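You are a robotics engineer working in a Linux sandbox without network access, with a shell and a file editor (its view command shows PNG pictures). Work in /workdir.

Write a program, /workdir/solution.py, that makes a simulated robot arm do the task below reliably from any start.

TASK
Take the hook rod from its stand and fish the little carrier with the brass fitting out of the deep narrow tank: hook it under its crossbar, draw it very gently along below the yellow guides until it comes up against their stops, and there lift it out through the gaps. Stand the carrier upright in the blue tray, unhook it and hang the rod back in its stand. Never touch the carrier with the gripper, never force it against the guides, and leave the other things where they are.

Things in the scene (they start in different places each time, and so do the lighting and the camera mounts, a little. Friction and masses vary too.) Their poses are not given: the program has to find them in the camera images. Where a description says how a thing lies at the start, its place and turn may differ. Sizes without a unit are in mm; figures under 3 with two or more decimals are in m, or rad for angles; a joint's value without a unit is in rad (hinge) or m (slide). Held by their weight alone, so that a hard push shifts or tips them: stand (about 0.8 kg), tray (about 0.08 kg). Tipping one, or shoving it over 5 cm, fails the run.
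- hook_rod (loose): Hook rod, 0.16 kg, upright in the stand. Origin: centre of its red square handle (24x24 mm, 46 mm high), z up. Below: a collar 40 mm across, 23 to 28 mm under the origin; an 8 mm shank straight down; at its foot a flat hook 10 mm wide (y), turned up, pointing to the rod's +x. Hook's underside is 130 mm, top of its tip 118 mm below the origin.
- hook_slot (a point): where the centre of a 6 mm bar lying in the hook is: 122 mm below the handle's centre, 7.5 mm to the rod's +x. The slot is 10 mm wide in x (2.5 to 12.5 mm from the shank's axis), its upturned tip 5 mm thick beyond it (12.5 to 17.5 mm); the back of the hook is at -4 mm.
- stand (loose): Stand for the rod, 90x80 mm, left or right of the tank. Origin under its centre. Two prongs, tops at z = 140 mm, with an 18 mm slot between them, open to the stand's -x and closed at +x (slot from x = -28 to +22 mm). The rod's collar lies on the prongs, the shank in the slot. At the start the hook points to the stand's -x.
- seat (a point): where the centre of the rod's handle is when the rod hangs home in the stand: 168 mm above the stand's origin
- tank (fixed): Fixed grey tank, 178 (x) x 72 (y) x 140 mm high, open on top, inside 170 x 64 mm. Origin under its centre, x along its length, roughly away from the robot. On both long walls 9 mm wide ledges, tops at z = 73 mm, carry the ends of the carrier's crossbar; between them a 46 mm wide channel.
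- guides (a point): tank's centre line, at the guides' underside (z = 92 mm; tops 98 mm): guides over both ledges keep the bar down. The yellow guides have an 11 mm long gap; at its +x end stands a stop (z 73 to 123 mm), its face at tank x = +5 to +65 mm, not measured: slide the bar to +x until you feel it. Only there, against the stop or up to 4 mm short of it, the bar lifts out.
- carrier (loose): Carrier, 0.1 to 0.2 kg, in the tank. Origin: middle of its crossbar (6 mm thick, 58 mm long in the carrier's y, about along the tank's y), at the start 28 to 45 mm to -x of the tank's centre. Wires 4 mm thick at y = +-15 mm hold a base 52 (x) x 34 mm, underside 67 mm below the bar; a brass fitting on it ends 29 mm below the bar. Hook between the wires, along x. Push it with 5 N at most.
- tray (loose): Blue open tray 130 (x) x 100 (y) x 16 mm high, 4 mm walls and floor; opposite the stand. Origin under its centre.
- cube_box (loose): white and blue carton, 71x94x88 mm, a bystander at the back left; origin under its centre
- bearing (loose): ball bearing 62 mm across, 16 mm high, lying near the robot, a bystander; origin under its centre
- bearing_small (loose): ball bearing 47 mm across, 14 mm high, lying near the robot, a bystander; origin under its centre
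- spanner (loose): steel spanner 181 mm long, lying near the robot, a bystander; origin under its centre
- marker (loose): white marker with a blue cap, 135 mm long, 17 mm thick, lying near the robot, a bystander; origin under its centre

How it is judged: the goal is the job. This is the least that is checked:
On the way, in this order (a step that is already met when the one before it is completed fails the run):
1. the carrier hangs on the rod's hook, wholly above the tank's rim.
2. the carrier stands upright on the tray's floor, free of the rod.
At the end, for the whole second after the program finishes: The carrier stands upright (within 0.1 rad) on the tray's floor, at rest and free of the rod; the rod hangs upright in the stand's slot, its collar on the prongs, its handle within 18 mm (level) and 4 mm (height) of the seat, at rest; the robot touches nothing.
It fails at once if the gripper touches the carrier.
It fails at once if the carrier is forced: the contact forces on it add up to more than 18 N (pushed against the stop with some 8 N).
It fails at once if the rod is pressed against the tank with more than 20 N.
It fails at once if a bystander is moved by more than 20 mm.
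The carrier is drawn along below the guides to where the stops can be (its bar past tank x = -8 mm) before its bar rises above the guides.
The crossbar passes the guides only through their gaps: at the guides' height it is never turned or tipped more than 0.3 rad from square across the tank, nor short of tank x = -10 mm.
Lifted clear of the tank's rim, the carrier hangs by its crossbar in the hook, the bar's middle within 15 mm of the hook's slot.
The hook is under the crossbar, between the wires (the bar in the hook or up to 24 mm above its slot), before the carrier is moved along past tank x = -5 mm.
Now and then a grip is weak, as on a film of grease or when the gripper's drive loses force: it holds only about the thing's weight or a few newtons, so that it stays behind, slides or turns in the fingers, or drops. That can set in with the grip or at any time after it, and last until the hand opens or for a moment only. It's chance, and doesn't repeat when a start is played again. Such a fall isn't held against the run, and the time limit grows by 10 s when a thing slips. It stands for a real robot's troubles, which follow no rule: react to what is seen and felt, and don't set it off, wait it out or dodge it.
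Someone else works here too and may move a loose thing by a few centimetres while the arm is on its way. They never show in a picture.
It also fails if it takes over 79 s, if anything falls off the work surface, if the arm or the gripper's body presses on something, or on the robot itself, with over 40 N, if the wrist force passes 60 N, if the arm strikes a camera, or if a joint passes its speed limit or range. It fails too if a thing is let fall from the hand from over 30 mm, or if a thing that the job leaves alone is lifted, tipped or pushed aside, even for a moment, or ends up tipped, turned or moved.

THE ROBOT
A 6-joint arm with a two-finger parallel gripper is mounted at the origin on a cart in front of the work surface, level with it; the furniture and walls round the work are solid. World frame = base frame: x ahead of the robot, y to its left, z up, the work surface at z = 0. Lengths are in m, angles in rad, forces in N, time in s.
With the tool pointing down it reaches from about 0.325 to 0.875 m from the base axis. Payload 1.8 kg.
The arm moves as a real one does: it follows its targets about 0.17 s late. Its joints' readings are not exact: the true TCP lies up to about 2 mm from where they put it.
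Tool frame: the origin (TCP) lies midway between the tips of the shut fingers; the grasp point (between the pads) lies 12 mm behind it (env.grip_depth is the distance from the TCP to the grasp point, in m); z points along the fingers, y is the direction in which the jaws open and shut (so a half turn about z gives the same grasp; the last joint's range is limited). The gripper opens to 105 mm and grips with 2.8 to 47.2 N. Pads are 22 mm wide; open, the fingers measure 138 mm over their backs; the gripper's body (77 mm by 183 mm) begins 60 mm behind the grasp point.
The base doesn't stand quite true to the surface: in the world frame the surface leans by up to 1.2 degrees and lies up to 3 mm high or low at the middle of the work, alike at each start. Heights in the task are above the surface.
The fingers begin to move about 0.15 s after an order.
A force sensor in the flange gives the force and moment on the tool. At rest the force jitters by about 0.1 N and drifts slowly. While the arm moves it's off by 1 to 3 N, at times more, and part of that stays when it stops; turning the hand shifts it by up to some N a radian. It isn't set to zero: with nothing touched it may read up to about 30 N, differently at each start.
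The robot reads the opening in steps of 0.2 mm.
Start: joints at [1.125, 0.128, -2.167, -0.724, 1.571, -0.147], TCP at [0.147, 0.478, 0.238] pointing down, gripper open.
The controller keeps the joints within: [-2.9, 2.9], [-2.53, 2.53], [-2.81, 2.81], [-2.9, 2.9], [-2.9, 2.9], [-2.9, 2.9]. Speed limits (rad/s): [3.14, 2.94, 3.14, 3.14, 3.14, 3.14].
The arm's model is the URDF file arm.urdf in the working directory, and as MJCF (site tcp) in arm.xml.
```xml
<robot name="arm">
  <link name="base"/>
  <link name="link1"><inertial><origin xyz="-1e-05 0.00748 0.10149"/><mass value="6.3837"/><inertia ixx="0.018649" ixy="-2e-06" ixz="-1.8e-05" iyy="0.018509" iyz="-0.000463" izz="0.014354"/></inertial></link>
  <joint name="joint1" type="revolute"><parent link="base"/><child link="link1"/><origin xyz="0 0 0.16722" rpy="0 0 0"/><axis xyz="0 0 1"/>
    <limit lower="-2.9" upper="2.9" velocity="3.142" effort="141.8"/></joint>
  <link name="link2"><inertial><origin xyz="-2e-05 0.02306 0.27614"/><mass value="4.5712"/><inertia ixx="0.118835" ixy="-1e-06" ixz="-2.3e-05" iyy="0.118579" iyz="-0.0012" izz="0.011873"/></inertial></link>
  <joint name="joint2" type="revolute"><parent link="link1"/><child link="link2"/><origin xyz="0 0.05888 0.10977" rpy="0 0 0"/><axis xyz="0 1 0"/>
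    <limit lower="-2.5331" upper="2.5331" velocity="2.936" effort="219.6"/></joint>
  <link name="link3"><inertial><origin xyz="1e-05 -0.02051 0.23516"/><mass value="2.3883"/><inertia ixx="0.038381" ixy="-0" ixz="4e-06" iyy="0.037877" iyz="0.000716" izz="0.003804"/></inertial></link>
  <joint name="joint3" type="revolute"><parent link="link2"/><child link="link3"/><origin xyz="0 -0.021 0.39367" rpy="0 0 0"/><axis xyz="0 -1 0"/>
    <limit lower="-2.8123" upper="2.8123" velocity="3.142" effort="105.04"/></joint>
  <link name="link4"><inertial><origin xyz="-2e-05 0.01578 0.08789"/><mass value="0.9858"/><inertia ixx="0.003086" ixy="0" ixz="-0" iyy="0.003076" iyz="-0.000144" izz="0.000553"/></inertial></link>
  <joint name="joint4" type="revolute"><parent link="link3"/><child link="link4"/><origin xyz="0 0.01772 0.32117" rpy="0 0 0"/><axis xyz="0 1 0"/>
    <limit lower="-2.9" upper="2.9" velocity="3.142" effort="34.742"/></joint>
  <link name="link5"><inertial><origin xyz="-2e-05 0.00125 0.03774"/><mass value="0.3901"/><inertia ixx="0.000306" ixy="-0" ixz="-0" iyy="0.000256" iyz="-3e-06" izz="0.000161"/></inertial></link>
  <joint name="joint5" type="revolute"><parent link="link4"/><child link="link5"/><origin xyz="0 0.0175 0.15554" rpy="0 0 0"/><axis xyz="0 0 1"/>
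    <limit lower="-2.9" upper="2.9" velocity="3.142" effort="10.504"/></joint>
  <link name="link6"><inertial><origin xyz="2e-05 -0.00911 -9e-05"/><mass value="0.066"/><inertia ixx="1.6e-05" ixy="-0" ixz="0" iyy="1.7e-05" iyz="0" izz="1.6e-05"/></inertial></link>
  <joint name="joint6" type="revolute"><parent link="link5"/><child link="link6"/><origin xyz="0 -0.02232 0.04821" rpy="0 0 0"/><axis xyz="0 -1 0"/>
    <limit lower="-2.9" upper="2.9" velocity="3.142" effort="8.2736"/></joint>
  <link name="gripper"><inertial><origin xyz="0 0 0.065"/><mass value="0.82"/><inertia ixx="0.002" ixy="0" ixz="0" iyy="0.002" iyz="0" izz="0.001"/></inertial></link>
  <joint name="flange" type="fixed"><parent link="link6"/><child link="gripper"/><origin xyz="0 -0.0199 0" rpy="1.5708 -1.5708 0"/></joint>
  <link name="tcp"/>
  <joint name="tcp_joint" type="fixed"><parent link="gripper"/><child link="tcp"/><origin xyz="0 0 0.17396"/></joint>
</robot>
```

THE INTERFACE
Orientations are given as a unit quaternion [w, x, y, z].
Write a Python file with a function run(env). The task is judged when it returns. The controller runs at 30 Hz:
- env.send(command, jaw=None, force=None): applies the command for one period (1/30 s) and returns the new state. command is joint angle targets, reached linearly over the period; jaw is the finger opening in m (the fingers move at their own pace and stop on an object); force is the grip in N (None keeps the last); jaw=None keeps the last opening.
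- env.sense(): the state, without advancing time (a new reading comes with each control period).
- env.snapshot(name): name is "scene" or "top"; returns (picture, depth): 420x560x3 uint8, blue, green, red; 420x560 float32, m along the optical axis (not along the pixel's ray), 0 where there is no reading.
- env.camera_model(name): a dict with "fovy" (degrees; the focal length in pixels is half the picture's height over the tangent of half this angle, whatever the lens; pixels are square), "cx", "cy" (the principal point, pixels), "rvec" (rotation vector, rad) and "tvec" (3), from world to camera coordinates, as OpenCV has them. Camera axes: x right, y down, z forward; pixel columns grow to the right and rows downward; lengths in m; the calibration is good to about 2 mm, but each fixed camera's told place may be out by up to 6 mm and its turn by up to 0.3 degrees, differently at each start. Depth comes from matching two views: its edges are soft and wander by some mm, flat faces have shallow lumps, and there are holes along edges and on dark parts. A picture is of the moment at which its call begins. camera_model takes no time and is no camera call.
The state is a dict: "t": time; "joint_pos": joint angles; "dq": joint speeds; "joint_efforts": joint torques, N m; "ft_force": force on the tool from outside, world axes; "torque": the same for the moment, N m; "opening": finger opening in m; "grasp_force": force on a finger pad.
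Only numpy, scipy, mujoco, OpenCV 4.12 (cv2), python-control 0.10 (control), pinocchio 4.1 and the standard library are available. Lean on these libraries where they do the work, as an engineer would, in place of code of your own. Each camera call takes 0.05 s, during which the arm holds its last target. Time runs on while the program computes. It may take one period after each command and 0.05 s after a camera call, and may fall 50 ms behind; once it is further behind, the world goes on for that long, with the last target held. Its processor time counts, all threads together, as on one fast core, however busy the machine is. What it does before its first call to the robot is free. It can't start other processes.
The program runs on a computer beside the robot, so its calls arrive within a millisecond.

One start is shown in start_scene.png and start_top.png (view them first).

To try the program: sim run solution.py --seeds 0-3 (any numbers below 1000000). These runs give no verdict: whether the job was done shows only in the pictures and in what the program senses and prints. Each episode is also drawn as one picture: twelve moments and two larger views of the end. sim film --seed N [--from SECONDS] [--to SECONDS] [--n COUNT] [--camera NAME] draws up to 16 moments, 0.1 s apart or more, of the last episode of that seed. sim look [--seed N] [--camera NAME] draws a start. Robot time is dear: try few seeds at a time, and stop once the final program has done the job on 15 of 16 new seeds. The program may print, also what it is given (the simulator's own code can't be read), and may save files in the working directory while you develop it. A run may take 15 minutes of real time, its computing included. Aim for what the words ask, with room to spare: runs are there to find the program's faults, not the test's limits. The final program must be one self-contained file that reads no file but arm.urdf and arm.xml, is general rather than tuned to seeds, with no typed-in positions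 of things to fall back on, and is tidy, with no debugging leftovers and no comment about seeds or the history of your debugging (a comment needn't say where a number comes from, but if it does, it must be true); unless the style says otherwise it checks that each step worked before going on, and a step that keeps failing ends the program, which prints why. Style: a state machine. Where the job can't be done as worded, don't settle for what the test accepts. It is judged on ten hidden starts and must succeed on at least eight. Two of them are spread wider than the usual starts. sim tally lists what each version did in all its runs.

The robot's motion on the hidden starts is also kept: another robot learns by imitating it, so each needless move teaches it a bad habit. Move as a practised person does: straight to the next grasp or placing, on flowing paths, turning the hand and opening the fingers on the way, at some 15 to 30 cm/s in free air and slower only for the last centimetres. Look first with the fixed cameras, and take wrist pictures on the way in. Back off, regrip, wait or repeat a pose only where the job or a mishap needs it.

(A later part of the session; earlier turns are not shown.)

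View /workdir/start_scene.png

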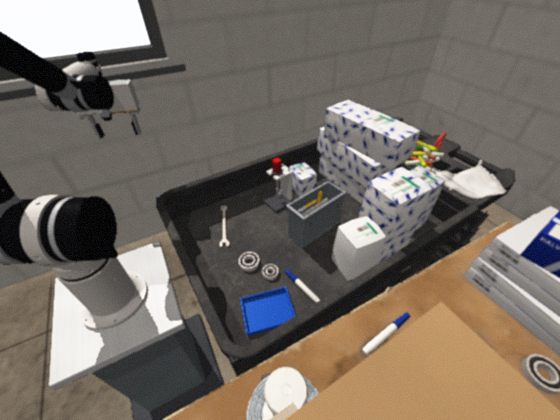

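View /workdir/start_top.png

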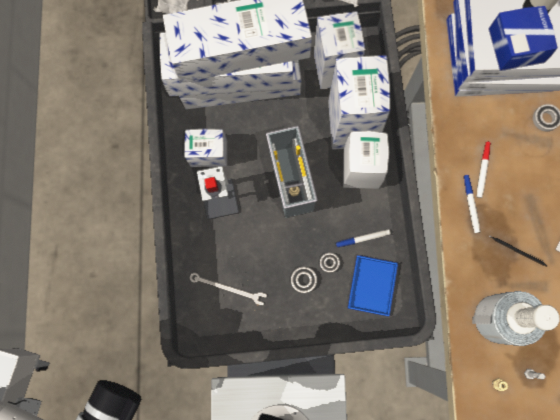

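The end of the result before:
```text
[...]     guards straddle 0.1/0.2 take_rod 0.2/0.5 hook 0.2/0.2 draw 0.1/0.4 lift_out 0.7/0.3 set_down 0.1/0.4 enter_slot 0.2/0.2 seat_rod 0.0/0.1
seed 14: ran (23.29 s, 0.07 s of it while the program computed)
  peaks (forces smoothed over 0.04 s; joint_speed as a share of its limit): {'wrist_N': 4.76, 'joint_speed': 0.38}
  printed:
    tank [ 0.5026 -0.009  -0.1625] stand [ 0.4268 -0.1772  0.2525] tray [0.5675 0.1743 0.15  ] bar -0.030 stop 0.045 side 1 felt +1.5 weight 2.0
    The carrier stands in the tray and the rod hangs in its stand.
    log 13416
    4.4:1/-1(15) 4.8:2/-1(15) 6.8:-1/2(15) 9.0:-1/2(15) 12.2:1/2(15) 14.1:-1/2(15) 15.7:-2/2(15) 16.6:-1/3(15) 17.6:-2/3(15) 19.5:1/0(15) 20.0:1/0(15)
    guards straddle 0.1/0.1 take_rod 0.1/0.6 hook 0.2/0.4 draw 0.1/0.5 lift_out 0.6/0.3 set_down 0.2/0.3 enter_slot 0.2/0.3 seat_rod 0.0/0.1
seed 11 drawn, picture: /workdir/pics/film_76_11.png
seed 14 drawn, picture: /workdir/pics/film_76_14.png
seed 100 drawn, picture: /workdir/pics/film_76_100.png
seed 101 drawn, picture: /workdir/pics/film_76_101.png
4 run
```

```bash
cd /workdir; awk 'length>120' solution.py; python -m pyflakes solution.py; wc -l solution.py; cat solution.py | head -480
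```

```bash
cd /workdir; sed -n '481,1000p' solution.py
```

```text
975 solution.py
"""Fish the carrier out of the tank with the hook rod, stand it in the tray and hang the rod back.

Everything is worked out in the surface frame: the world frame, tilted and raised onto the work
surface. A thing's pose is (x, y, yaw). The hand's pose is (x, y, z, yaw) of the TCP, pointing down,
with yaw the direction of the jaws, which shut along the hook so that the pads take the push.
"""
from collections import Counter, deque, namedtuple

import cv2
import mujoco
import numpy as np
from scipy.spatial.transform import Rotation

cv2.setNumThreads(1)

PERIOD = 1 / 30
REACH = (0.25, 0.88)        # things are looked for between these distances from the base
BASE_BERTH = 0.38           # the hand swings round the base at about this distance or more
FLANGE_TO_TCP = 0.174
HAND_SIDE = 0.0203          # the flat side of the gripper's body is this far from the jaws' plane

HANDLE_WIDTH, HANDLE_HALF = 0.024, 0.023
SLOT_DROP, HOOK_DROP, BRASS_DROP = 0.122, 0.130, 0.164      # below the rod's origin
PRONG_Z, RIM_Z, TRAY_RIM_Z = 0.140, 0.140, 0.016
TANK_END, BAR_RADIUS = 0.085, 0.003
BAR_START = -0.0365         # the middle of the range in which the bar is searched for at first
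TRAY_ROOM, CARRIER_BASE = np.array([0.061, 0.046]), np.array([0.026, 0.017])    # half sizes

# Heights of the rod's origin.
SEAT_Z, ABOVE_HANDLE_Z = 0.168, 0.212
IN_SLOT_Z, BEFORE_SLOT_Z = 0.184, 0.208   # sliding along the slot, the hook well below the prongs
ON_BRASS_Z = 0.047 + HOOK_DROP
UNDER_BAR_Z = 0.0545 + HOOK_DROP    # hook midway between the brass fitting and the bar
DRAW_Z = 0.0825 + SLOT_DROP         # bar midway between the ledges and the guides
ABOVE_GUIDES_Z = 0.104 + SLOT_DROP
HOOK_AT_RIM_Z = RIM_Z + HOOK_DROP
TRAVEL_Z, CARRY_Z = 0.335, 0.395
TOUCH_DOWN_Z = 0.071 + SLOT_DROP
UNHOOK_Z = 0.049 + HOOK_DROP

# Distances along the hook, from the shank's axis.
HOOK_BACK, HOOK_TIP = 0.004, 0.0175
BAR_PUSHED, BAR_IN_SLOT, BAR_PULLED = 0.0055, 0.007, 0.0095
HOOK_CLEAR = 0.030          # to the bar, when the hook can pass it
STAND_CLEAR = 0.060         # to the stand's centre, when the hook can pass the prongs

GRIP_DEPTH = 0.015          # the fingertips reach this far below the rod's origin
GRIP_FORCE, STOP_FORCE = 40.0, 1.0
JAW_OPEN = 0.060

FAST, BRISK, SLOW, GENTLE, THROUGH_GAPS, CREEP = 0.28, 0.16, 0.08, 0.04, 0.025, 0.006
ACCELERATION = 0.9
TURN_LENGTH = 0.15          # a radian of yaw counts as this much path


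class Failure(Exception):
    """The job can't go on."""


class Dropped(Exception):
    """The fingers have shut on nothing."""


def place(pose, x=0.0, y=0.0, z=0.0):
    """Where the point (x, y, z) of a thing with the given pose is."""
    c, s = np.cos(pose[2]), np.sin(pose[2])
    return np.stack(np.broadcast_arrays(pose[0] + c * x - s * y, pose[1] + s * x + c * y, z), -1)


def axis(yaw):
    return np.array([np.cos(yaw), np.sin(yaw), 0.0])


def along(pose, point):
    """The x of a point in a thing's own frame."""
    return float((point[:2] - pose[:2]) @ axis(pose[2])[:2])


def apart(a, b):
    return float(np.linalg.norm(a[:2] - b[:2]))


# ---------------------------------------------------------------- seeing

class Camera:
    def __init__(self, model):
        focal = 210 / np.tan(np.radians(model["fovy"]) / 2)
        self.K = np.array([[focal, 0, model["cx"]], [0, focal, model["cy"]], [0, 0, 1]])
        self.R = Rotation.from_rotvec(np.ravel(model["rvec"])).as_matrix()
        self.t = np.ravel(model["tvec"]).astype(float)
        v, u = np.mgrid[:420, :560]
        pixels = np.stack([u, v, np.ones_like(u)], -1).astype(np.float32)
        self.rays = cv2.transform(pixels, np.linalg.inv(self.K))

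    def rebase(self, R, t):
        """Change to coordinates p in which the old ones are R p + t."""
        self.R, self.t = self.R @ R, self.R @ t + self.t

    def project(self, points):
        flat = points.reshape(1, -1, 3).astype(np.float32)
        pixels = cv2.perspectiveTransform(flat, self.K @ np.c_[self.R, self.t])
        return pixels.reshape(*points.shape[:-1], 2)

    def cloud(self, depth):
        points = cv2.transform(self.rays * depth[..., None], np.c_[self.R.T, -self.R.T @ self.t])
        points[depth <= 0] = np.nan
        return points


class Picture:
    """One snapshot, with the feature images that the things are matched against."""

    def __init__(self, camera, colour, depth):
        self.camera, self.depth = camera, depth
        self.b, self.g, self.r = cv2.split(colour.astype(np.float32))
        self.update_points()

    def update_points(self):
        self.points = self.camera.cloud(self.depth)
        self.height = np.nan_to_num(self.points[..., 2])

    def white(self):
        return np.log(cv2.min(cv2.min(self.b, self.g), self.r) + 20)

    def red(self):
        return np.maximum(self.r - cv2.max(self.g, self.b), 0) / 100

    def blue(self):
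        return 2 * (self.b - self.r) / (self.b + 20)

    def yellow(self):
        return 2 * (cv2.min(self.r, self.g) - self.b) / (self.r + 20)

    def level(self, height):
        return 2 * np.exp(-((self.height - height) / 0.012) ** 2)

    def between(self, low, high):
        """The pixels within the arm's reach and between two heights."""
        x, y, z = np.moveaxis(self.points, -1, 0)
        return (x > REACH[0]) & (x * x + y * y < REACH[1] ** 2) & (z > low) & (z < high)

    def centre_of(self, mask, name):
        """A rough pose from the pixels of a mask."""
        if mask.sum() < 8:
            raise Failure(f"the {name} is not in sight")
        return np.r_[np.median(self.points[mask], 0)[:2], 0.0]

    def below(self, feature, height):
        """A layer to match against, without what is hidden by anything above the height."""
        holes = cv2.medianBlur((self.depth <= 0).astype(np.uint8), 9)
        hidden = cv2.dilate((self.height > height).astype(np.uint8) | holes, np.ones((5, 5), np.uint8))
        return self, np.where(hidden, np.float32(np.nan), feature)

    def shows_brass(self, point):
        near = np.linalg.norm(self.points - point.astype(np.float32), axis=-1) < 0.022
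        return np.count_nonzero(near & (self.yellow() > 0.25)) >= 8

    def sample(self, feature, points):
        return cv2.remap(feature, self.camera.project(points), None, cv2.INTER_LINEAR,
                         borderMode=cv2.BORDER_REPLICATE)


def edges(corners, z, inside, outside, spacing):
    """Probe pairs (on the thing, off it) along a path that runs anticlockwise round a thing."""
    pairs = []
    for a, b in zip(np.array(corners[:-1]), np.array(corners[1:])):
        length = np.linalg.norm(b - a)
        normal = np.array([b[1] - a[1], a[0] - b[0]]) / length
        for s in np.linspace(0.003, length - 0.003, max(2, round(length / spacing))):
            p = a + (b - a) * s / length
            pairs.append([[*(p - inside * normal), z], [*(p + outside * normal), z]])
    return np.array(pairs)


def rectangle(length, width):
    return np.array([(-1, -1), (1, -1), (1, 1), (-1, 1), (-1, -1)]) * (length / 2, width / 2)


RIM = rectangle(0.174, 0.068)
TANK_BULK = np.r_[edges(RIM, RIM_Z, 0.002, 0.02, 0.02), edges(RIM, RIM_Z, 0.002, -0.03, 0.02)]
TANK_RIM = np.r_[edges(RIM, RIM_Z, 0, 0.0045, 0.008), edges(RIM, RIM_Z, 0, -0.004, 0.008)]
BAR = np.array([[(0, y, 0.078), (x, y, 0.078)]
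                for y in np.linspace(-0.018, 0.018, 13) for x in (-0.006, 0.006)])
STOPS = np.array([pair for y in (-0.029, -0.027, -0.025, 0.025, 0.027, 0.029) for pair in (
    [(-0.014, y, 0.098), (-0.008, y, 0.098)],       # end of the guide
    [(0.0, y, 0.085), (-0.003, y, 0.073)],          # foot of the stop
    [(0.007, y, 0.123), (0.013, y, 0.123)])])       # back of its top
PLATE = edges([(-0.028, -0.009), (-0.028, -0.029), (0.042, -0.029), (0.042, 0.029),
               (-0.028, 0.029), (-0.028, 0.009)], PRONG_Z, 0.002, 0.002, 0.005)
EMPTY_PLATE = np.r_[PLATE, edges([(-0.028, 0.009), (0.022, 0.009), (0.022, -0.009), (-0.028, -0.009)],
                                 PRONG_Z, 0.002, 0.002, 0.005)]
HANDLE_TOP = edges(rectangle(HANDLE_WIDTH, HANDLE_WIDTH), SEAT_Z + HANDLE_HALF, 0.002, 0.002, 0.004)
HANDLE_SIDE = np.array(     # the edges that the fingers don't hide from the scene camera
    [[(0.009, -0.012, z), (0.015, -0.012, z)] for z in np.linspace(-0.018, 0.012, 8)]
    + [[(x, -0.012, -0.0195), (x, -0.012, -0.0265)] for x in np.linspace(-0.002, 0.009, 8)])
TRAY_CORNERS = rectangle(0.130, 0.100)      # its outline: the rim on the far sides, the foot on the near ones
TRAY = np.r_[edges(TRAY_CORNERS[[1, 2, 3]], TRAY_RIM_Z, 0.006, 0.006, 0.012),
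             edges(TRAY_CORNERS[[3, 0, 1]], 0.0, 0.006, 0.006, 0.012)]


def contrast(layers, points):
    """How well each row of probe pairs fits the (picture, feature) layers."""
    values = [picture.sample(feature, points) for picture, feature in layers]
    return sum(np.nan_to_num(np.tanh(v[:, 0::2] - v[:, 1::2])).mean(1) for v in values)


def match(layers, pairs, guess, span, step, levels=1):
    """The best pose within a span (x, y, yaw) of the guess, coarse to fine, and its score."""
    pose, span, step = np.array(guess, float), np.array(span, float), np.array(step, float)
    probes = pairs.reshape(-1, 3).T.astype(np.float32)
    for _ in range(levels):
        grid = [np.arange(-n, n + 1) * d for n, d in zip(np.round(span / step), step)]
        dx, dy, turn = (a.ravel() for a in np.meshgrid(*grid))
        poses = place(pose, dx, dy, pose[2] + turn)
        score = contrast(layers, place(poses.T[..., None].astype(np.float32), *probes))
        pose, span, step = poses[score.argmax()], np.minimum(span, 1.5 * step), step / 2
    return pose, float(score.max())


def fit_surface(picture):
    """The work surface as z = a x + b y + c, and the middle of what is seen of it."""
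    points = picture.points[picture.between(-0.035, 0.035)][::5].astype(float)
    A = np.c_[points[:, :2], np.ones(len(points))]
    keep = np.ones(len(points), bool)
    for band in (0.015, 0.008, 0.005, 0.004, 0.004):
        plane = np.linalg.lstsq(A[keep], points[keep, 2], rcond=None)[0]
        keep = np.abs(points[:, 2] - A @ plane) < band
    return plane, points[keep, :2].mean(0)


def surface_frame(slope, height, middle):
    R = Rotation.from_rotvec([slope[1], -slope[0], 0]).as_matrix()
    return R, np.r_[middle, height] - R @ np.r_[middle, 0]


class Scene:
    """Where the things are. The cameras' errors are larger than the clearances, so both are tied to
    the surface and the tank, and the things are measured relative to each other."""

    def __init__(self, env):
        self.env = env
        self.cameras = {name: Camera(env.camera_model(name)) for name in ("top", "scene")}
        self.tank = self.stand = self.tray = None
        self.rod = None                     # its place in the stand, with the stand's yaw
        self.bar_x = self.stop_x = None     # along the tank
        self.hook_side = self.stand_bias = self.rod_bias = None

    def picture(self, name):
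        return Picture(self.cameras[name], *self.env.snapshot(name))

    def survey(self):
        """Find everything, and return the surface frame."""
        top, side = pictures = self.picture("top"), self.picture("scene")
        (top_plane, middle), (side_plane, _) = fit_surface(top), fit_surface(side)
        heights = [plane @ np.r_[middle, 1] for plane in (top_plane, side_plane)]
        for picture, plane, height in zip(pictures, (top_plane, side_plane), heights):
            picture.camera.rebase(*surface_frame(plane, height, middle))
            picture.update_points()

        rough = top.centre_of((top.yellow() > 0.8) & top.between(0.03, RIM_Z), "tank")
        rough, _ = match([(top, 10 * cv2.blur(top.height, (3, 3)))], TANK_BULK, rough,
                         (0.064, 0.04, 0.9), (0.008, 0.008, 0.1), 2)
        (from_top, score), (from_side, _) = (
            match([(p, p.white())], TANK_RIM, rough, (0.018, 0.018, 0.1), (0.002, 0.002, 0.025), 3)
            for p in pictures)
        if score < 0.1:
            raise Failure("the tank's rim can't be made out")
        self.tank = np.r_[(from_top + from_side)[:2] / 2, from_top[2]]
        for picture, seen in zip(pictures, (from_top, from_side)):
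            picture.camera.rebase(np.eye(3), np.r_[(seen - self.tank)[:2], 0])
            picture.update_points()

        stop, _ = match([(top, top.yellow())], STOPS, place(self.tank, 0.035, 0, self.tank[2]),
                        (0.036, 0, 0), (0.001, 1, 1), 2)
        self.stop_x = along(self.tank, stop)
        self.bar_x = BAR_START
        if not self.find_bar(top, 0.12):
            raise Failure("the carrier's crossbar is not in sight")
        self.find_rod(top, side)
        rough = top.centre_of((top.blue() > 0.9) & top.between(-0.01, 0.025), "tray")
        self.tray, _ = match([(top, top.blue())], TRAY, rough, (0.012, 0.012, 1.5), (0.006, 0.006, 0.15), 2)
        # The nearer camera has the better depth, and the surface lies close to z = 0.
        height = 0.2 * heights[0] + 0.55 * heights[1]
        return surface_frame((top_plane + side_plane) / 2, height, middle)

    def find_bar(self, top, least):
        bar, score = match([top.below(top.white(), RIM_Z + 0.03)], BAR,
                           place(self.tank, self.bar_x, 0, self.tank[2]), (0.02, 0, 0.15), (0.001, 1, 0.05), 2)
        if score > least:
            self.bar_x = along(self.tank, bar)
        return score > least

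    def find_rod(self, top, side):
        """The rod hanging in the stand, the stand, and which way the hook points."""
        rough = top.centre_of((top.red() > 0.4) & top.between(0.16, 0.21), "rod's handle")
        handle, _ = match([(top, top.red())], HANDLE_TOP, rough,
                          (0.012, 0.012, 0.75), (0.002, 0.002, 0.15), 3)
        fits = [match([(top, top.white())], PLATE, handle + (0, 0, turn),
                      (0.01, 0.01, 0.2), (0.002, 0.002, 0.04), 3)
                for turn in (0, -np.copysign(np.pi / 2, handle[2]))]
        self.stand, score = max(fits, key=lambda fit: fit[1])
        if score < 0.25:
            raise Failure("the stand can't be made out")
        self.rod = np.r_[handle[:2], self.stand[2]]
        self.hook_side = self.find_hook(side, self.rod)
        # The scene camera follows the two from here on, so note how its view of them differs.
        self.stand_bias = (self.see_stand(side, PLATE, 0.008)[0] - self.stand) * (1, 1, 0)
        self.rod_bias = self.see_hanging_rod(side, self.rod, 0.006)[0] - self.rod

    def see_stand(self, picture, pairs, span):
        return match([(picture, picture.white()), (picture, picture.level(PRONG_Z))], pairs, self.stand,
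                     (span, span, 0.3), (0.004, 0.004, 0.15), 4)

    @staticmethod
    def see_hanging_rod(side, guess, span):
        return match([(side, side.red())], HANDLE_TOP, guess, (span, span, 0), (0.002, 0.002, 1), 3)

    @staticmethod
    def find_hook(side, rod):
        """+1 if the hook points along the pose's x, -1 if against it, None if that can't be seen.
        Beside the shank's foot the camera looks through to the background only where there is no hook."""
        x, drop = (a.ravel() for a in np.meshgrid([0.010, 0.012, 0.014], [0.123, 0.125, 0.127]))
        points = np.stack([place(rod, sign * x, 0, SEAT_Z - drop) for sign in (1, -1)])
        u, v = np.moveaxis(np.round(side.camera.project(points)).astype(int), -1, 0)
        beyond = side.depth[v, u] - (points @ side.camera.R[2] + side.camera.t[2])
        ahead, behind = (beyond > 0.018).mean(1)
        return int(np.sign(behind - ahead)) if abs(behind - ahead) > 0.4 else None

    @staticmethod
    def find_handle(side, rod, z):
        """How far the handle is seen along the pose's x and above z, or None if it isn't there."""
        dx, dz = (a.reshape(-1, 1) for a in np.meshgrid(np.arange(-0.014, 0.0141, 0.0005),
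                                                        np.arange(-0.044, 0.0141, 0.0005)))
        x, y, h = HANDLE_SIDE.reshape(-1, 3).T
        score = contrast([(side, side.red())], place(rod, x + dx, y, z + h + dz))
        best = score.argmax()
        return np.r_[dx[best], dz[best]] if score[best] > 0.18 else None

    @staticmethod
    def find_hand(side, hand):
        """How far to its left the hand is seen from where the joints put it, by the depth of its side."""
        x, y, z = place((0, 0, -hand[3]), *(side.points[side.height > hand[2] + 0.1] - hand[:3]).T).T
        face = (np.abs(x) < 0.07) & (np.abs(y + HAND_SIDE) < 0.015) & (z > 0.118) & (z < 0.162)
        return float(np.median(y[face])) + HAND_SIDE if face.sum() > 100 else 0.0

    def stand_has_moved(self, picture, pairs):
        """Look again, and if the stand has moved, let the rod's place in it move along."""
        seen, score = self.see_stand(picture, pairs, 0.052)
        sharp = picture.camera is self.cameras["top"]
        if not sharp:
            seen -= self.stand_bias
            if abs(seen[2] - self.stand[2]) < 0.12:
                seen[2] = self.stand[2]
        if score < 0.5 or apart(seen, self.stand) < (0.0025 if sharp else 0.008):
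            return False
        turn = seen[2] - self.stand[2]
        self.rod = place((*seen[:2], turn), *(self.rod - self.stand)[:2], seen[2])
        self.stand = seen
        return True

    def rod_has_moved(self, side, least):
        moved = self.stand_has_moved(side, PLATE)
        red = (side.red() > 0.35) & side.between(SEAT_Z + 0.012, SEAT_Z + 0.035)
        if red.sum() < 8:
            return moved
        seen, score = self.see_hanging_rod(side, np.r_[side.centre_of(red, "rod")[:2], self.rod[2]], 0.016)
        seen -= self.rod_bias
        if score < 0.2 or apart(seen, self.rod) < least:
            return moved
        self.rod = seen
        return True

    def update_tray(self, pictures, least):
        """Look again. Return whether at least that share of the tray's outline was seen."""
        layers = [p.below(p.blue(), TRAY_RIM_Z + 0.02) for p in pictures]
        _, before = match(layers, TRAY, self.tray, (0.004, 0.004, 0), (0.004, 0.004, 1))
        seen, score = match(layers, TRAY, self.tray, (0.064, 0.064, 0.15), (0.008, 0.008, 0.15), 2)
        if score > max(least, before + 0.08):
            self.tray = seen
        return score > least

    def room_in_tray(self, carrier):
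        """The least distance from the carrier's base to the tray's walls."""
        corners = place(carrier, *rectangle(*2 * CARRIER_BASE).T) - np.r_[self.tray[:2], 0]
        return float((TRAY_ROOM - np.abs(place((0, 0, -self.tray[2]), *corners.T)[:, :2])).min())


# ---------------------------------------------------------------- moving

Waypoint = namedtuple("Waypoint", "pose speed blend", defaults=(0.0,))
SCALE = np.array([1, 1, 1, TURN_LENGTH])


def plan(start, velocity, waypoints):
    """Times, poses and distances to go along a path with rounded corners that ends at rest."""
    corners = [w._replace(pose=w.pose * SCALE) for w in waypoints]
    points, limits = [start * SCALE], [np.linalg.norm(velocity * SCALE)]
    ahead = corners[0].pose - points[0]
    if limits[0] > 0.01 and ahead @ (velocity * SCALE) < 0.995 * np.linalg.norm(ahead) * limits[0]:
        run_on = min(limits[0] ** 2 / (2 * ACCELERATION), np.linalg.norm(ahead) / 2)
        corners.insert(0, Waypoint(points[0] + run_on * velocity * SCALE / limits[0], limits[0], run_on))

    def add_curve(control, end, speeds):
        begin = points[-1]
        length = np.linalg.norm(control - begin) + np.linalg.norm(end - control)
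        if length > 1e-5:
            s = np.linspace(0, 1, max(3, int(length / 0.001)))[1:, None]
            points.extend((1 - s) ** 2 * begin + 2 * s * (1 - s) * control + s ** 2 * end)
            limits.extend(np.interp(s[:, 0], (0, 1), speeds))

    def towards(a, b, distance, share=1.0):
        return a + (b - a) * min(share, distance / (np.linalg.norm(b - a) + 1e-9))

    for corner, onward in zip(corners, corners[1:] + corners[-1:]):
        enter = towards(corner.pose, points[-1], corner.blend)
        add_curve((points[-1] + enter) / 2, enter, (corner.speed, corner.speed))
        leave = towards(corner.pose, onward.pose, corner.blend, 0.6 if onward.blend else 1.0)
        add_curve(corner.pose, leave, (corner.speed, onward.speed))

    points, speed = np.array(points), np.array(limits)
    if len(points) < 3:
        return np.array([0, PERIOD]), np.array([start, waypoints[-1].pose]), np.zeros(2)
    steps = np.diff(points, axis=0)
    ds = np.linalg.norm(steps, axis=1) + 1e-9
    bend = np.linalg.norm(np.diff(steps / ds[:, None], axis=0), axis=1) / ds[1:]
    speed[1:-1] = np.minimum(speed[1:-1], np.sqrt(ACCELERATION / (bend + 1e-6)))
    speed[-1] = 0
    travelled = np.r_[0, np.cumsum(ds)]
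    gain = 2 * ACCELERATION * travelled
    squared = np.minimum.accumulate(speed ** 2 - gain) + gain
    squared = np.minimum.accumulate((squared + gain)[::-1])[::-1] - gain
    speed = np.sqrt(np.maximum(squared, 1e-8))
    times = np.r_[0, np.cumsum(2 * ds / (speed[1:] + speed[:-1]))]
    return times, points / SCALE, travelled[-1] - travelled


class Stiction:
    """Feed-forward against joint friction. A joint that reverses sticks until it is some mrad behind,
    and the controller's integrator takes that up only slowly, and only while the arm moves slowly."""
    LAG = np.array([5.6, 5.6, 5.4, 5.0, 3.0, 1.8]) * 1e-3
    SWING, RATE, CLIP, SLOW = 0.0015, 5.5, 0.0075, 0.29

    def __init__(self):
        self.direction, self.integral = np.zeros(6), np.zeros(6)

    def lead(self, move):
        self.direction = np.clip(self.direction + move / self.SWING, -1, 1)
        lead = self.LAG * self.direction - self.integral
        if np.abs(move).max() < self.SLOW * PERIOD:
            self.integral += self.RATE * PERIOD * np.clip(lead, -self.CLIP, self.CLIP)
        return lead


class Arm:
    def __init__(self, env):
        self.env = env
        self.model = mujoco.MjModel.from_xml_path("arm.xml")
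        self.data = mujoco.MjData(self.model)
        self.state = env.sense()
        self.joints = np.array(self.state["joint_pos"])
        self.R = self.t = None      # the surface frame in the world
        self.target = self.velocity = self.goal = None
        self.jaw, self.holding = None, False
        self.stiction = Stiction()
        self.loads = deque(maxlen=60)

    def set_frame(self, R, t):
        self.R, self.t = R, t
        self.target, self.velocity = self.pose_at(self.joints), np.zeros(4)

    def shift_frame(self, shift):
        """From now on the hand counts as being farther by this shift."""
        self.t, self.target = self.t - self.R @ shift, self.target + np.r_[shift, 0]

    def forward(self, joints):
        self.data.qpos[:] = joints
        mujoco.mj_kinematics(self.model, self.data)
        return self.data.site_xpos[0].copy(), self.data.site_xmat[0].reshape(3, 3).copy()

    def pose_at(self, joints):
```

```text
        p, R = self.forward(joints)
        jaws = self.R.T @ R[:, 1]
        return np.r_[self.R.T @ (p - self.t), np.arctan2(jaws[1], jaws[0])]

    @property
    def pose(self):
        return self.pose_at(self.env.sense()["joint_pos"])

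    @property
    def climb_rate(self):
        ahead = self.pose_at(self.state["joint_pos"] + PERIOD * self.state["dq"])
        return (ahead[2] - self.pose_at(self.state["joint_pos"])[2]) / PERIOD

    def inverse(self, pose):
        c, s = np.cos(pose[3]), np.sin(pose[3])
        goal_p, goal_R = self.R @ pose[:3] + self.t, self.R @ [[-s, c, 0], [c, s, 0], [0, 0, -1]]
        joints, J = self.joints.copy(), np.zeros((6, 6))
        for _ in range(3):
            p, R = self.forward(joints)
            mujoco.mj_comPos(self.model, self.data)
            mujoco.mj_jacSite(self.model, self.data, J[:3], J[3:], 0)
            error = np.r_[goal_p - p, Rotation.from_matrix(goal_R @ R.T).as_rotvec()]
            joints += np.linalg.solve(J.T @ J + 1e-5 * np.eye(6), J.T @ error)
        limits = self.model.jnt_range
        if np.linalg.norm(error) > 0.002 or np.any((joints < limits[:, 0]) | (joints > limits[:, 1])):
            raise Failure("the way leads out of the arm's reach")
        return joints

    def step(self, pose):
        self.target, self.velocity = pose, (pose - self.target) / PERIOD
        before, self.joints = self.joints, self.inverse(pose)
        command = self.joints + self.stiction.lead(self.joints - before)
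        self.state = self.env.send(command, jaw=self.jaw, force=GRIP_FORCE)
        # The moment is far steadier than the force, so it gives the level forces on the hook.
        moment, force = self.R.T @ self.state["torque"], self.R.T @ self.state["ft_force"]
        lever = FLANGE_TO_TCP + SLOT_DROP - GRIP_DEPTH
        self.loads.append(np.array([-moment[1] / lever, moment[0] / lever, force[2]]))
        if self.holding and self.state["opening"] < HANDLE_WIDTH - 0.008:
            self.holding = False
            raise Dropped

    def load(self, periods=2):
        """The force on the hook (not zeroed), averaged over the last periods."""
        return np.mean(list(self.loads)[-periods:], axis=0)

    def pushed(self, level, vertical):
        """A test for a force on the hook beyond what acts on it now."""
        zero = self.load(8)
        return lambda: apart(self.load(), zero) > level or abs(self.load()[2] - zero[2]) > vertical

    def lightened(self):
        """Whether weight has just come off the hand."""
        return self.load(3)[2] - self.load(18)[2] > 1.0

    def wait(self, seconds, until=None):
        for _ in range(round(seconds / PERIOD)):
            self.step(self.target)
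            if until and until():
                return True
        return False

    def follow(self, *waypoints, hand_over=0.0, until=None):
        """Move along the waypoints. With hand_over, return that far before the end, still moving, for
        the next path to flow on via self.goal. Return False, halted, as soon as until() is true."""
        self.goal = waypoints[-1].pose
        times, poses, to_go = plan(self.target, self.velocity, waypoints)
        for t in np.arange(PERIOD, times[-1] + PERIOD, PERIOD):
            self.step(np.array([np.interp(t, times, column) for column in poses.T]))
            if until and until():
                self.halt()
                return False
            if np.interp(t, times, to_go) < hand_over:
                return True
        self.velocity = np.zeros(4)
        return True

    def halt(self):
        """Stop where the arm is, which lags behind its target."""
        self.goal = self.pose
        self.step(self.goal)
        self.velocity = np.zeros(4)


# ---------------------------------------------------------------- the job

Reading = namedtuple("Reading", "z place climb")


class Job:
    """The state machine: each state is a method that returns the next one."""

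    def __init__(self, env):
        self.scene, self.arm = Scene(env), Arm(env)
        self.hang = GRIP_DEPTH      # the rod's origin above the TCP
        self.gripped_hang = None    # the same when the fingers shut
        self.side = None            # +1 with the hook pointing along the hand's yaw, -1 against it
        self.handle_bias = None     # what the scene camera reads for a handle that is in its place
        self.zeros = []             # readings of the held handle's height, with no slip
        self.has_slipped = False    # since the fingers last shut
        self.next_feel = 0.0        # no glance on account of the weight before this time
        self.view = self.rod_seen = self.rod_z = None   # the last glance, and where the rod was then
        self.unloaded = None        # the vertical force with the hook empty
        self.spot = None            # the pose in which the carrier is set down
        self.delivered = False
        self.mishaps = Counter()

    def at(self, thing, x, z):
        """The hand's pose that holds the rod's origin at (x, 0, z) of a thing, turned like it."""
        return np.r_[place(thing, x, 0, z - self.hang), thing[2]]

    def mishap(self, what, state):
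        """Go on in the given state, unless the same thing keeps going wrong."""
        self.mishaps[what] += 1
        if self.mishaps[what] > 3:
            raise Failure(f"{what}, again and again")
        print(f"{self.arm.state['t']:.1f} s: {what}")
        return state

    def before_slot(self, z):
        """The hand's pose in line with the stand's slot and clear of its prongs."""
        scene = self.scene
        return self.at(scene.rod, -STAND_CLEAR - along(scene.stand, scene.rod), z)

    def see_handle(self):
        """Take a scene picture; return how far the handle is seen from where it was gripped (x, z)."""
        hand = self.arm.pose
        self.view = self.scene.picture("scene")
        self.rod_seen, self.rod_z = hand[[0, 1, 3]], hand[2] + self.hang
        return self.scene.find_handle(self.view, self.rod_seen, hand[2] + self.gripped_hang)

    def glance(self):
        """Find the rod in the hand and allow for any slip. Return whether there was one. The reading's
        error changes with the place and the speed, so it is zeroed once in each place."""
        climb = self.arm.climb_rate
        seen = self.see_handle()
        if seen is None:
            return False
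        zero = min(self.zeros, key=lambda reading: apart(reading.place, self.rod_seen))
        distance, known = apart(zero.place, self.rod_seen), self.hang - self.gripped_hang
        slip = min(seen[1] - zero.z, 0.0) - known
        slipped = abs(slip) > 0.004 + 0.015 * distance + 0.012 * abs(climb - zero.climb)
        if slipped:
            self.hang, self.rod_z, self.has_slipped = self.hang + slip, self.rod_z + slip, True
        elif distance > 0.1 and abs(seen[1] - known - zero.z) < 0.01:
            self.zeros.append(Reading(seen[1] - known, self.rod_seen, climb))
        return slipped

    def shut(self, rod_z):
        """Shut the fingers on the rod, which rests at that height; return whether they hold it firmly."""
        arm = self.arm
        arm.jaw, self.has_slipped = 0.0, False
        arm.holding = arm.wait(0.8, until=lambda: arm.state["grasp_force"] > GRIP_FORCE / 2
                               and abs(arm.state["opening"] - HANDLE_WIDTH) < 0.002)
        self.hang = self.gripped_hang = rod_z - arm.pose[2]
        return arm.holding

    def grip_is_weak(self):
        return self.glance() or self.arm.state["grasp_force"] < GRIP_FORCE / 4

    def carrier_on_hook(self):
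        return self.view.shows_brass(place(self.rod_seen, self.side * BAR_IN_SLOT, 0, self.rod_z - BRASS_DROP))

    # -- taking the rod

    def look(self):
        self.arm.set_frame(*self.scene.survey())
        return self.reach

    def reach(self):
        arm, rod = self.arm, self.scene.rod
        arm.jaw, self.hang = JAW_OPEN, GRIP_DEPTH
        above = self.at(rod, 0, 0.275 if apart(arm.target, rod) > 0.08 else 0.232)
        way = [Waypoint(above, FAST, 0.06), Waypoint(self.at(rod, 0, ABOVE_HANDLE_Z), BRISK)]
        middle = (arm.target + above) / 2
        if np.hypot(*middle[:2]) < BASE_BERTH < apart(arm.target, rod):
            middle[:2] *= (BASE_BERTH + 0.03) / np.hypot(*middle[:2])
            way.insert(0, Waypoint(middle, FAST, 0.3))
        arm.follow(*way, hand_over=0.012)
        return self.aim

    def aim(self):
        arm, scene = self.arm, self.scene
        hand, side = arm.pose, scene.picture("scene")
        arm.shift_frame(axis(hand[3] + np.pi / 2) * scene.find_hand(side, hand))
        if scene.rod_has_moved(side, 0.003 if self.zeros else 0.006):
            return self.mishap("the rod has moved", self.reach)
        self.handle_bias = scene.find_handle(side, scene.rod, SEAT_Z)
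        if self.handle_bias is None:
            raise Failure("the rod's handle is not in sight")
        return self.straddle

    def straddle(self):
        arm, scene = self.arm, self.scene
        there = arm.follow(Waypoint(self.at(scene.rod, 0, SEAT_Z), SLOW), until=arm.pushed(2.5, 7))
        if not there or scene.stand_has_moved(scene.picture("scene"), PLATE):
            return self.mishap("the rod is not between the fingers", self.draw_back)
        return self.grip

    def lift_off(self):
        """Raise the open fingers just clear of the handle."""
        arm = self.arm
        arm.jaw, self.hang = JAW_OPEN, GRIP_DEPTH
        arm.follow(Waypoint(self.at(arm.target[[0, 1, 3]], 0, ABOVE_HANDLE_Z + 0.015), BRISK))

    def draw_back(self):
        self.lift_off()
        return self.aim

    def grip(self):
        arm, scene = self.arm, self.scene
        arm.jaw = 0.0
        arm.wait(PERIOD)
        scene.find_bar(scene.picture("top"), 0.3)
        if not self.shut(SEAT_Z):
            return self.mishap("no firm grip on the handle", self.release)
        seen = self.see_handle()
        seen = self.handle_bias if seen is None else seen
        # The jaws centre the handle, so how far they first move it is the cameras' error along them.
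        error = 0.0 if self.zeros else seen[0] - self.handle_bias[0]
        scene.rod = place(scene.rod, along(scene.rod, self.rod_seen) + error, 0, scene.rod[2])
        arm.shift_frame(np.r_[(scene.rod - self.rod_seen)[:2], 0])
        self.zeros = [Reading(seen[1], scene.rod, 0.0)]
        return self.take_rod

    def take_rod(self):
        arm = self.arm
        front, caught = self.before_slot(BEFORE_SLOT_Z), arm.pushed(2.5, 6)
        lifted = self.at(self.scene.rod, 0, IN_SLOT_Z + 0.004)
        free = arm.follow(Waypoint(lifted, SLOW, 0.012), Waypoint(front, SLOW),
                          hand_over=np.linalg.norm(front - lifted) - 0.012, until=caught)
        if not free or self.grip_is_weak():
            arm.halt()
            arm.wait(0.2)
            self.glance()
            return self.mishap("the rod stays behind", self.seat_rod)
        arm.follow(Waypoint(front, 0.11, 0.02), Waypoint(self.before_slot(TRAVEL_Z), FAST), hand_over=0.068)
        return self.to_tank

    # -- fishing

    def entry_x(self):
        """Where the shank goes up and down: with the hook clear of the bar and of the tank's end."""
        bar = self.side * self.scene.bar_x
        midway = (bar - BAR_RADIUS - HOOK_TIP - TANK_END + HOOK_BACK) / 2
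        return self.side * max(bar - HOOK_CLEAR, midway)

    def contact_x(self):
        """Where the shank should be when the bar meets the stops."""
        return self.scene.stop_x - BAR_RADIUS + (-BAR_PUSHED if self.side > 0 else BAR_PULLED)

    def to_tank(self):
        arm, scene = self.arm, self.scene
        self.side = scene.hook_side or 1    # unless seen otherwise, towards the closed end of the slot
        entry = self.entry_x()
        arm.follow(Waypoint(arm.goal, FAST, 0.07), Waypoint(self.at(scene.tank, entry, TRAVEL_Z), FAST, 0.05),
                   Waypoint(self.at(scene.tank, entry, HOOK_AT_RIM_Z), BRISK), hand_over=0.012)
        if self.grip_is_weak():
            arm.halt()
            return self.mishap("the rod slips on the way", self.leave_tank)
        return self.hook

    def hook(self):
        arm, scene = self.arm, self.scene
        tank, entry = scene.tank, self.entry_x()
        under = min(scene.bar_x - self.side * BAR_IN_SLOT, self.contact_x() - 0.003)
        if not arm.follow(Waypoint(self.at(tank, entry, UNDER_BAR_Z + 0.04), BRISK),
                          Waypoint(self.at(tank, entry, UNDER_BAR_Z + 0.008), SLOW),
                          Waypoint(self.at(tank, entry, UNDER_BAR_Z), GENTLE, 0.004),
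                          Waypoint(self.at(tank, under, UNDER_BAR_Z), GENTLE, 0.002),
                          Waypoint(self.at(tank, under, DRAW_Z), GENTLE), hand_over=0.014, until=arm.pushed(2, 5)):
            return self.mishap("the hook is blocked", self.back_out)
        self.unloaded = arm.load(20)[2]
        return self.draw

    def feels_slip(self):
        """Glance at the rod when weight comes off the hand."""
        now = self.arm.state["t"]
        if now < self.next_feel or not self.arm.lightened():
            return False
        self.next_feel = now + 0.3
        return self.glance()

    def draw(self):
        arm, tank = self.arm, self.scene.tank
        start = along(tank, arm.goal)
        end = max(start, self.contact_x() - 0.007)
        blocked = arm.pushed(2, 6)
        free = (arm.follow(Waypoint(self.at(tank, start, DRAW_Z), GENTLE, 0.004),
                           Waypoint(self.at(tank, end, DRAW_Z), GENTLE),
                           hand_over=max(0.001, end - start - 0.01), until=blocked)
                and not self.grip_is_weak()
                and arm.follow(Waypoint(arm.goal, GENTLE), hand_over=0.001,
                               until=lambda: blocked() or self.feels_slip()))
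        if not free and (self.has_slipped or self.grip_is_weak()):
            return self.mishap("the rod slips under the carrier's weight", self.slipped_in_tank)
        return self.feel_stop if free else self.mishap("the carrier sticks", self.back_out)

    def feel_stop(self):
        arm, scene = self.arm, self.scene
        tank, zero = scene.tank, arm.load(15)
        top = scene.picture("top")
        scene.update_tray([top], 0.15)
        scene.stand_has_moved(top, EMPTY_PLATE)
        felt = not arm.follow(
            Waypoint(self.at(tank, self.contact_x() + 0.008, DRAW_Z), CREEP),
            until=lambda: (zero - arm.load()) @ axis(tank[2]) > STOP_FORCE or self.feels_slip())
        if self.has_slipped or self.grip_is_weak():
            return self.mishap("the rod slips under the carrier's weight", self.slipped_in_tank)
        if not felt or self.unloaded - arm.load(35)[2] < 0.2:
            return self.mishap("the carrier did not come to the stops on the hook", self.back_out)
        return self.lift_out

    def lift_out(self):
        arm, tank = self.arm, self.scene.tank
        x = along(tank, arm.target) - 0.002     # the bar in the middle of the gaps
        arm.follow(Waypoint(self.at(tank, x, DRAW_Z + 0.006), 0.02), hand_over=0.0005)
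        gap = Waypoint(self.at(tank, x, ABOVE_GUIDES_Z), THROUGH_GAPS)
        out = Waypoint(self.at(tank, x, CARRY_Z), BRISK)
        if not (arm.follow(gap, out, hand_over=CARRY_Z - ABOVE_GUIDES_Z, until=arm.pushed(2.5, 3.5))
                and arm.follow(out, hand_over=0.05, until=arm.pushed(3.5, 6))):
            arm.follow(Waypoint(self.at(tank, x, DRAW_Z), GENTLE), Waypoint(self.at(tank, x - 0.003, DRAW_Z), GENTLE))
            arm.wait(0.5)
            return self.mishap("the carrier catches on the guides", self.feel_stop)
        self.glance()
        if not self.carrier_on_hook():
            return self.mishap("the carrier has stayed in the tank", self.to_stand)
        return self.carry

    def slipped_in_tank(self):
        """A grip that still holds the rod is renewed at the stand, one that doesn't on the spot."""
        arm = self.arm
        arm.halt()
        arm.wait(0.2)
        self.glance()
        if self.rod_z > ON_BRASS_Z + 0.008:
            return self.back_out
        if self.rod_z < ON_BRASS_Z - 0.012:
            raise Failure("the rod has sunk into the tank")
        # The rod stands on the brass fitting, kept upright by the barely opened fingers.
        arm.jaw, arm.holding, self.hang = HANDLE_WIDTH + 0.005, False, GRIP_DEPTH
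        tank = self.scene.tank
        arm.follow(Waypoint(self.at(tank, along(tank, arm.target) - 0.003, ON_BRASS_Z), 1.5 * GENTLE),
                   until=arm.pushed(2, 5))
        if not self.shut(ON_BRASS_Z):
            raise Failure("the rod can't be gripped again in the tank")
        return self.draw

    def back_out(self):
        """Leave the carrier on the ledges and get the hook out from under its bar."""
        arm, scene = self.arm, self.scene
        x = along(scene.tank, arm.target)
        if abs(x - self.entry_x()) > 0.004:
            scene.bar_x = min(max(scene.bar_x, x + self.side * BAR_IN_SLOT), scene.stop_x - BAR_RADIUS)
            arm.follow(Waypoint(self.at(scene.tank, x, UNDER_BAR_Z), GENTLE, 0.003),
                       Waypoint(self.at(scene.tank, self.entry_x(), UNDER_BAR_Z), GENTLE), until=arm.pushed(3, 6))
        return self.leave_tank

    def leave_tank(self):
        arm, tank = self.arm, self.scene.tank
        x = along(tank, arm.target)
        way = [Waypoint(self.at(tank, x, TRAVEL_Z), BRISK)]
        if arm.target[2] + self.hang < ABOVE_GUIDES_Z:
            way.insert(0, Waypoint(self.at(tank, x, ABOVE_GUIDES_Z), THROUGH_GAPS))
        if not arm.follow(*way, hand_over=0.04, until=arm.pushed(3, 5)):
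            raise Failure("the hook is caught in the tank")
        self.glance()
        return self.to_stand

    # -- setting down

    def carry(self):
        arm, scene = self.arm, self.scene
        turn = (scene.tray[2] - arm.goal[3] + np.pi / 2) % np.pi - np.pi / 2
        self.spot = np.r_[scene.tray[:2], arm.goal[3] + np.clip(turn, -0.7, 0.7)]
        x = -self.side * BAR_IN_SLOT
        arm.follow(Waypoint(arm.goal, BRISK, 0.08), Waypoint(self.at(self.spot, x, CARRY_Z), FAST, 0.07),
                   Waypoint(self.at(self.spot, x, TOUCH_DOWN_Z + 0.02), FAST), hand_over=0.012)
        return self.set_down

    def room_for_carrier(self):
        self.glance()
        if not self.scene.update_tray([self.view], 0.4):
            self.scene.update_tray([self.view, self.scene.picture("top")], 0.15)
        return self.scene.room_in_tray(self.spot)

    def set_down(self):
        arm = self.arm
        x = -self.side * BAR_IN_SLOT
        if self.room_for_carrier() < 0.010:
            return self.mishap("the tray was moved", self.aim_again)
        landed = arm.follow(Waypoint(self.at(self.spot, x, TOUCH_DOWN_Z + 0.008), SLOW),
                            Waypoint(self.at(self.spot, x, UNHOOK_Z), GENTLE), hand_over=0.002, until=arm.pushed(3, 7))
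        if self.room_for_carrier() < 0.003 or not landed:
            return self.mishap("the carrier does not stand free in the tray", self.aim_again)
        return self.unhook

    def aim_again(self):
        arm = self.arm
        x, hover = -self.side * BAR_IN_SLOT, TOUCH_DOWN_Z + 0.035
        before, self.spot = self.spot, np.r_[self.scene.tray[:2], self.spot[2]]
        arm.follow(Waypoint(self.at(before, x, hover), SLOW, 0.01), Waypoint(self.at(self.spot, x, hover), SLOW, 0.01),
                   Waypoint(self.at(self.spot, x, TOUCH_DOWN_Z + 0.02), SLOW), hand_over=0.004)
        return self.set_down

    def unhook(self):
        arm = self.arm
        x = -self.side * (HOOK_CLEAR + 0.005)
        arm.follow(Waypoint(self.at(self.spot, -self.side * BAR_IN_SLOT, UNHOOK_Z), GENTLE, 0.003),
                   Waypoint(self.at(self.spot, x, UNHOOK_Z), SLOW, 0.006),
                   Waypoint(self.at(self.spot, x, TRAVEL_Z), FAST), hand_over=0.045)
        self.glance()
        if self.carrier_on_hook():
            return self.mishap("the carrier is still on the hook", self.aim_again)
        self.delivered = True
        return self.to_stand

    # -- hanging the rod back

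    def to_stand(self):
        arm, scene = self.arm, self.scene
        scene.stand_has_moved(self.view, EMPTY_PLATE)
        arm.follow(Waypoint(np.r_[arm.goal[:2], TRAVEL_Z - self.hang, arm.goal[3]], FAST, 0.07),
                   Waypoint(self.before_slot(TRAVEL_Z), FAST, 0.05),
                   Waypoint(self.before_slot(HOOK_AT_RIM_Z), BRISK), hand_over=0.012)
        self.glance()
        if scene.stand_has_moved(self.view, EMPTY_PLATE):
            arm.halt()
            return self.mishap("the stand was moved", self.to_stand)
        return self.enter_slot

    def enter_slot(self):
        arm, scene = self.arm, self.scene
        front, over = self.before_slot(BEFORE_SLOT_Z), self.at(scene.rod, 0, IN_SLOT_Z)
        arm.follow(Waypoint(front, BRISK, 0.02), Waypoint(over, SLOW), hand_over=np.linalg.norm(over - front) - 0.003)
        self.glance()
        if scene.stand_has_moved(self.view, EMPTY_PLATE) or not arm.follow(
                Waypoint(self.at(scene.rod, 0, IN_SLOT_Z), SLOW), hand_over=0.012, until=arm.pushed(1.5, 7)):
            arm.follow(Waypoint(front, SLOW))
            self.glance()
            return self.mishap("the shank misses the slot", self.to_stand)
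        return self.seat_rod

    def seat_rod(self):
        arm, seat = self.arm, self.scene.rod
        down = SEAT_Z + (0.003 if self.has_slipped else 0.001)
        over = np.clip(arm.target[2] + self.hang, down, IN_SLOT_Z)
        arm.follow(Waypoint(self.at(seat, 0, over), SLOW, 0.01), Waypoint(self.at(seat, 0, down), GENTLE),
                   until=arm.pushed(4, 7))
        return self.release

    def release(self):
        arm = self.arm
        arm.jaw, arm.holding = JAW_OPEN, False
        if not arm.wait(1.0, until=lambda: arm.state["opening"] > HANDLE_WIDTH + 0.004):
            raise Failure("the fingers don't open")
        return self.finish if self.delivered else self.draw_back

    def rod_hangs_in_stand(self, side):
        self.scene.rod_has_moved(side, 0.003)
        seen = self.scene.find_handle(side, self.scene.rod, SEAT_Z)
        return seen is not None and abs(seen[1] - self.handle_bias[1]) < 0.008

    def finish(self):
        self.lift_off()
        side, top = self.scene.picture("scene"), self.scene.picture("top")
        if not self.rod_hangs_in_stand(side):
            raise Failure("the rod does not hang in the stand")
        brass = place(self.spot, 0, 0, TOUCH_DOWN_Z - BRASS_DROP)
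        if not (top.shows_brass(brass) or side.shows_brass(brass)):
            raise Failure("the carrier is not to be seen standing in the tray")
        print("The carrier stands in the tray and the rod hangs in its stand.")
        return None

    def find_rod(self):
        """After a drop the job can go on if the rod has come to hang in the stand."""
        arm = self.arm
        arm.halt()
        arm.jaw = JAW_OPEN
        arm.wait(0.5)
        if not self.rod_hangs_in_stand(self.scene.picture("scene")):
            raise Failure("the rod has fallen where it can't be taken again")
        return self.finish if self.delivered else self.draw_back


def run(env):
    job = Job(env)
    state = job.look
    try:
        while state:
            try:
                state = state()
            except Dropped:
                state = job.mishap("the rod has dropped", job.find_rod)
    except Failure as failure:
        print(f"Stopped in state {state.__name__}: {failure}.")
```

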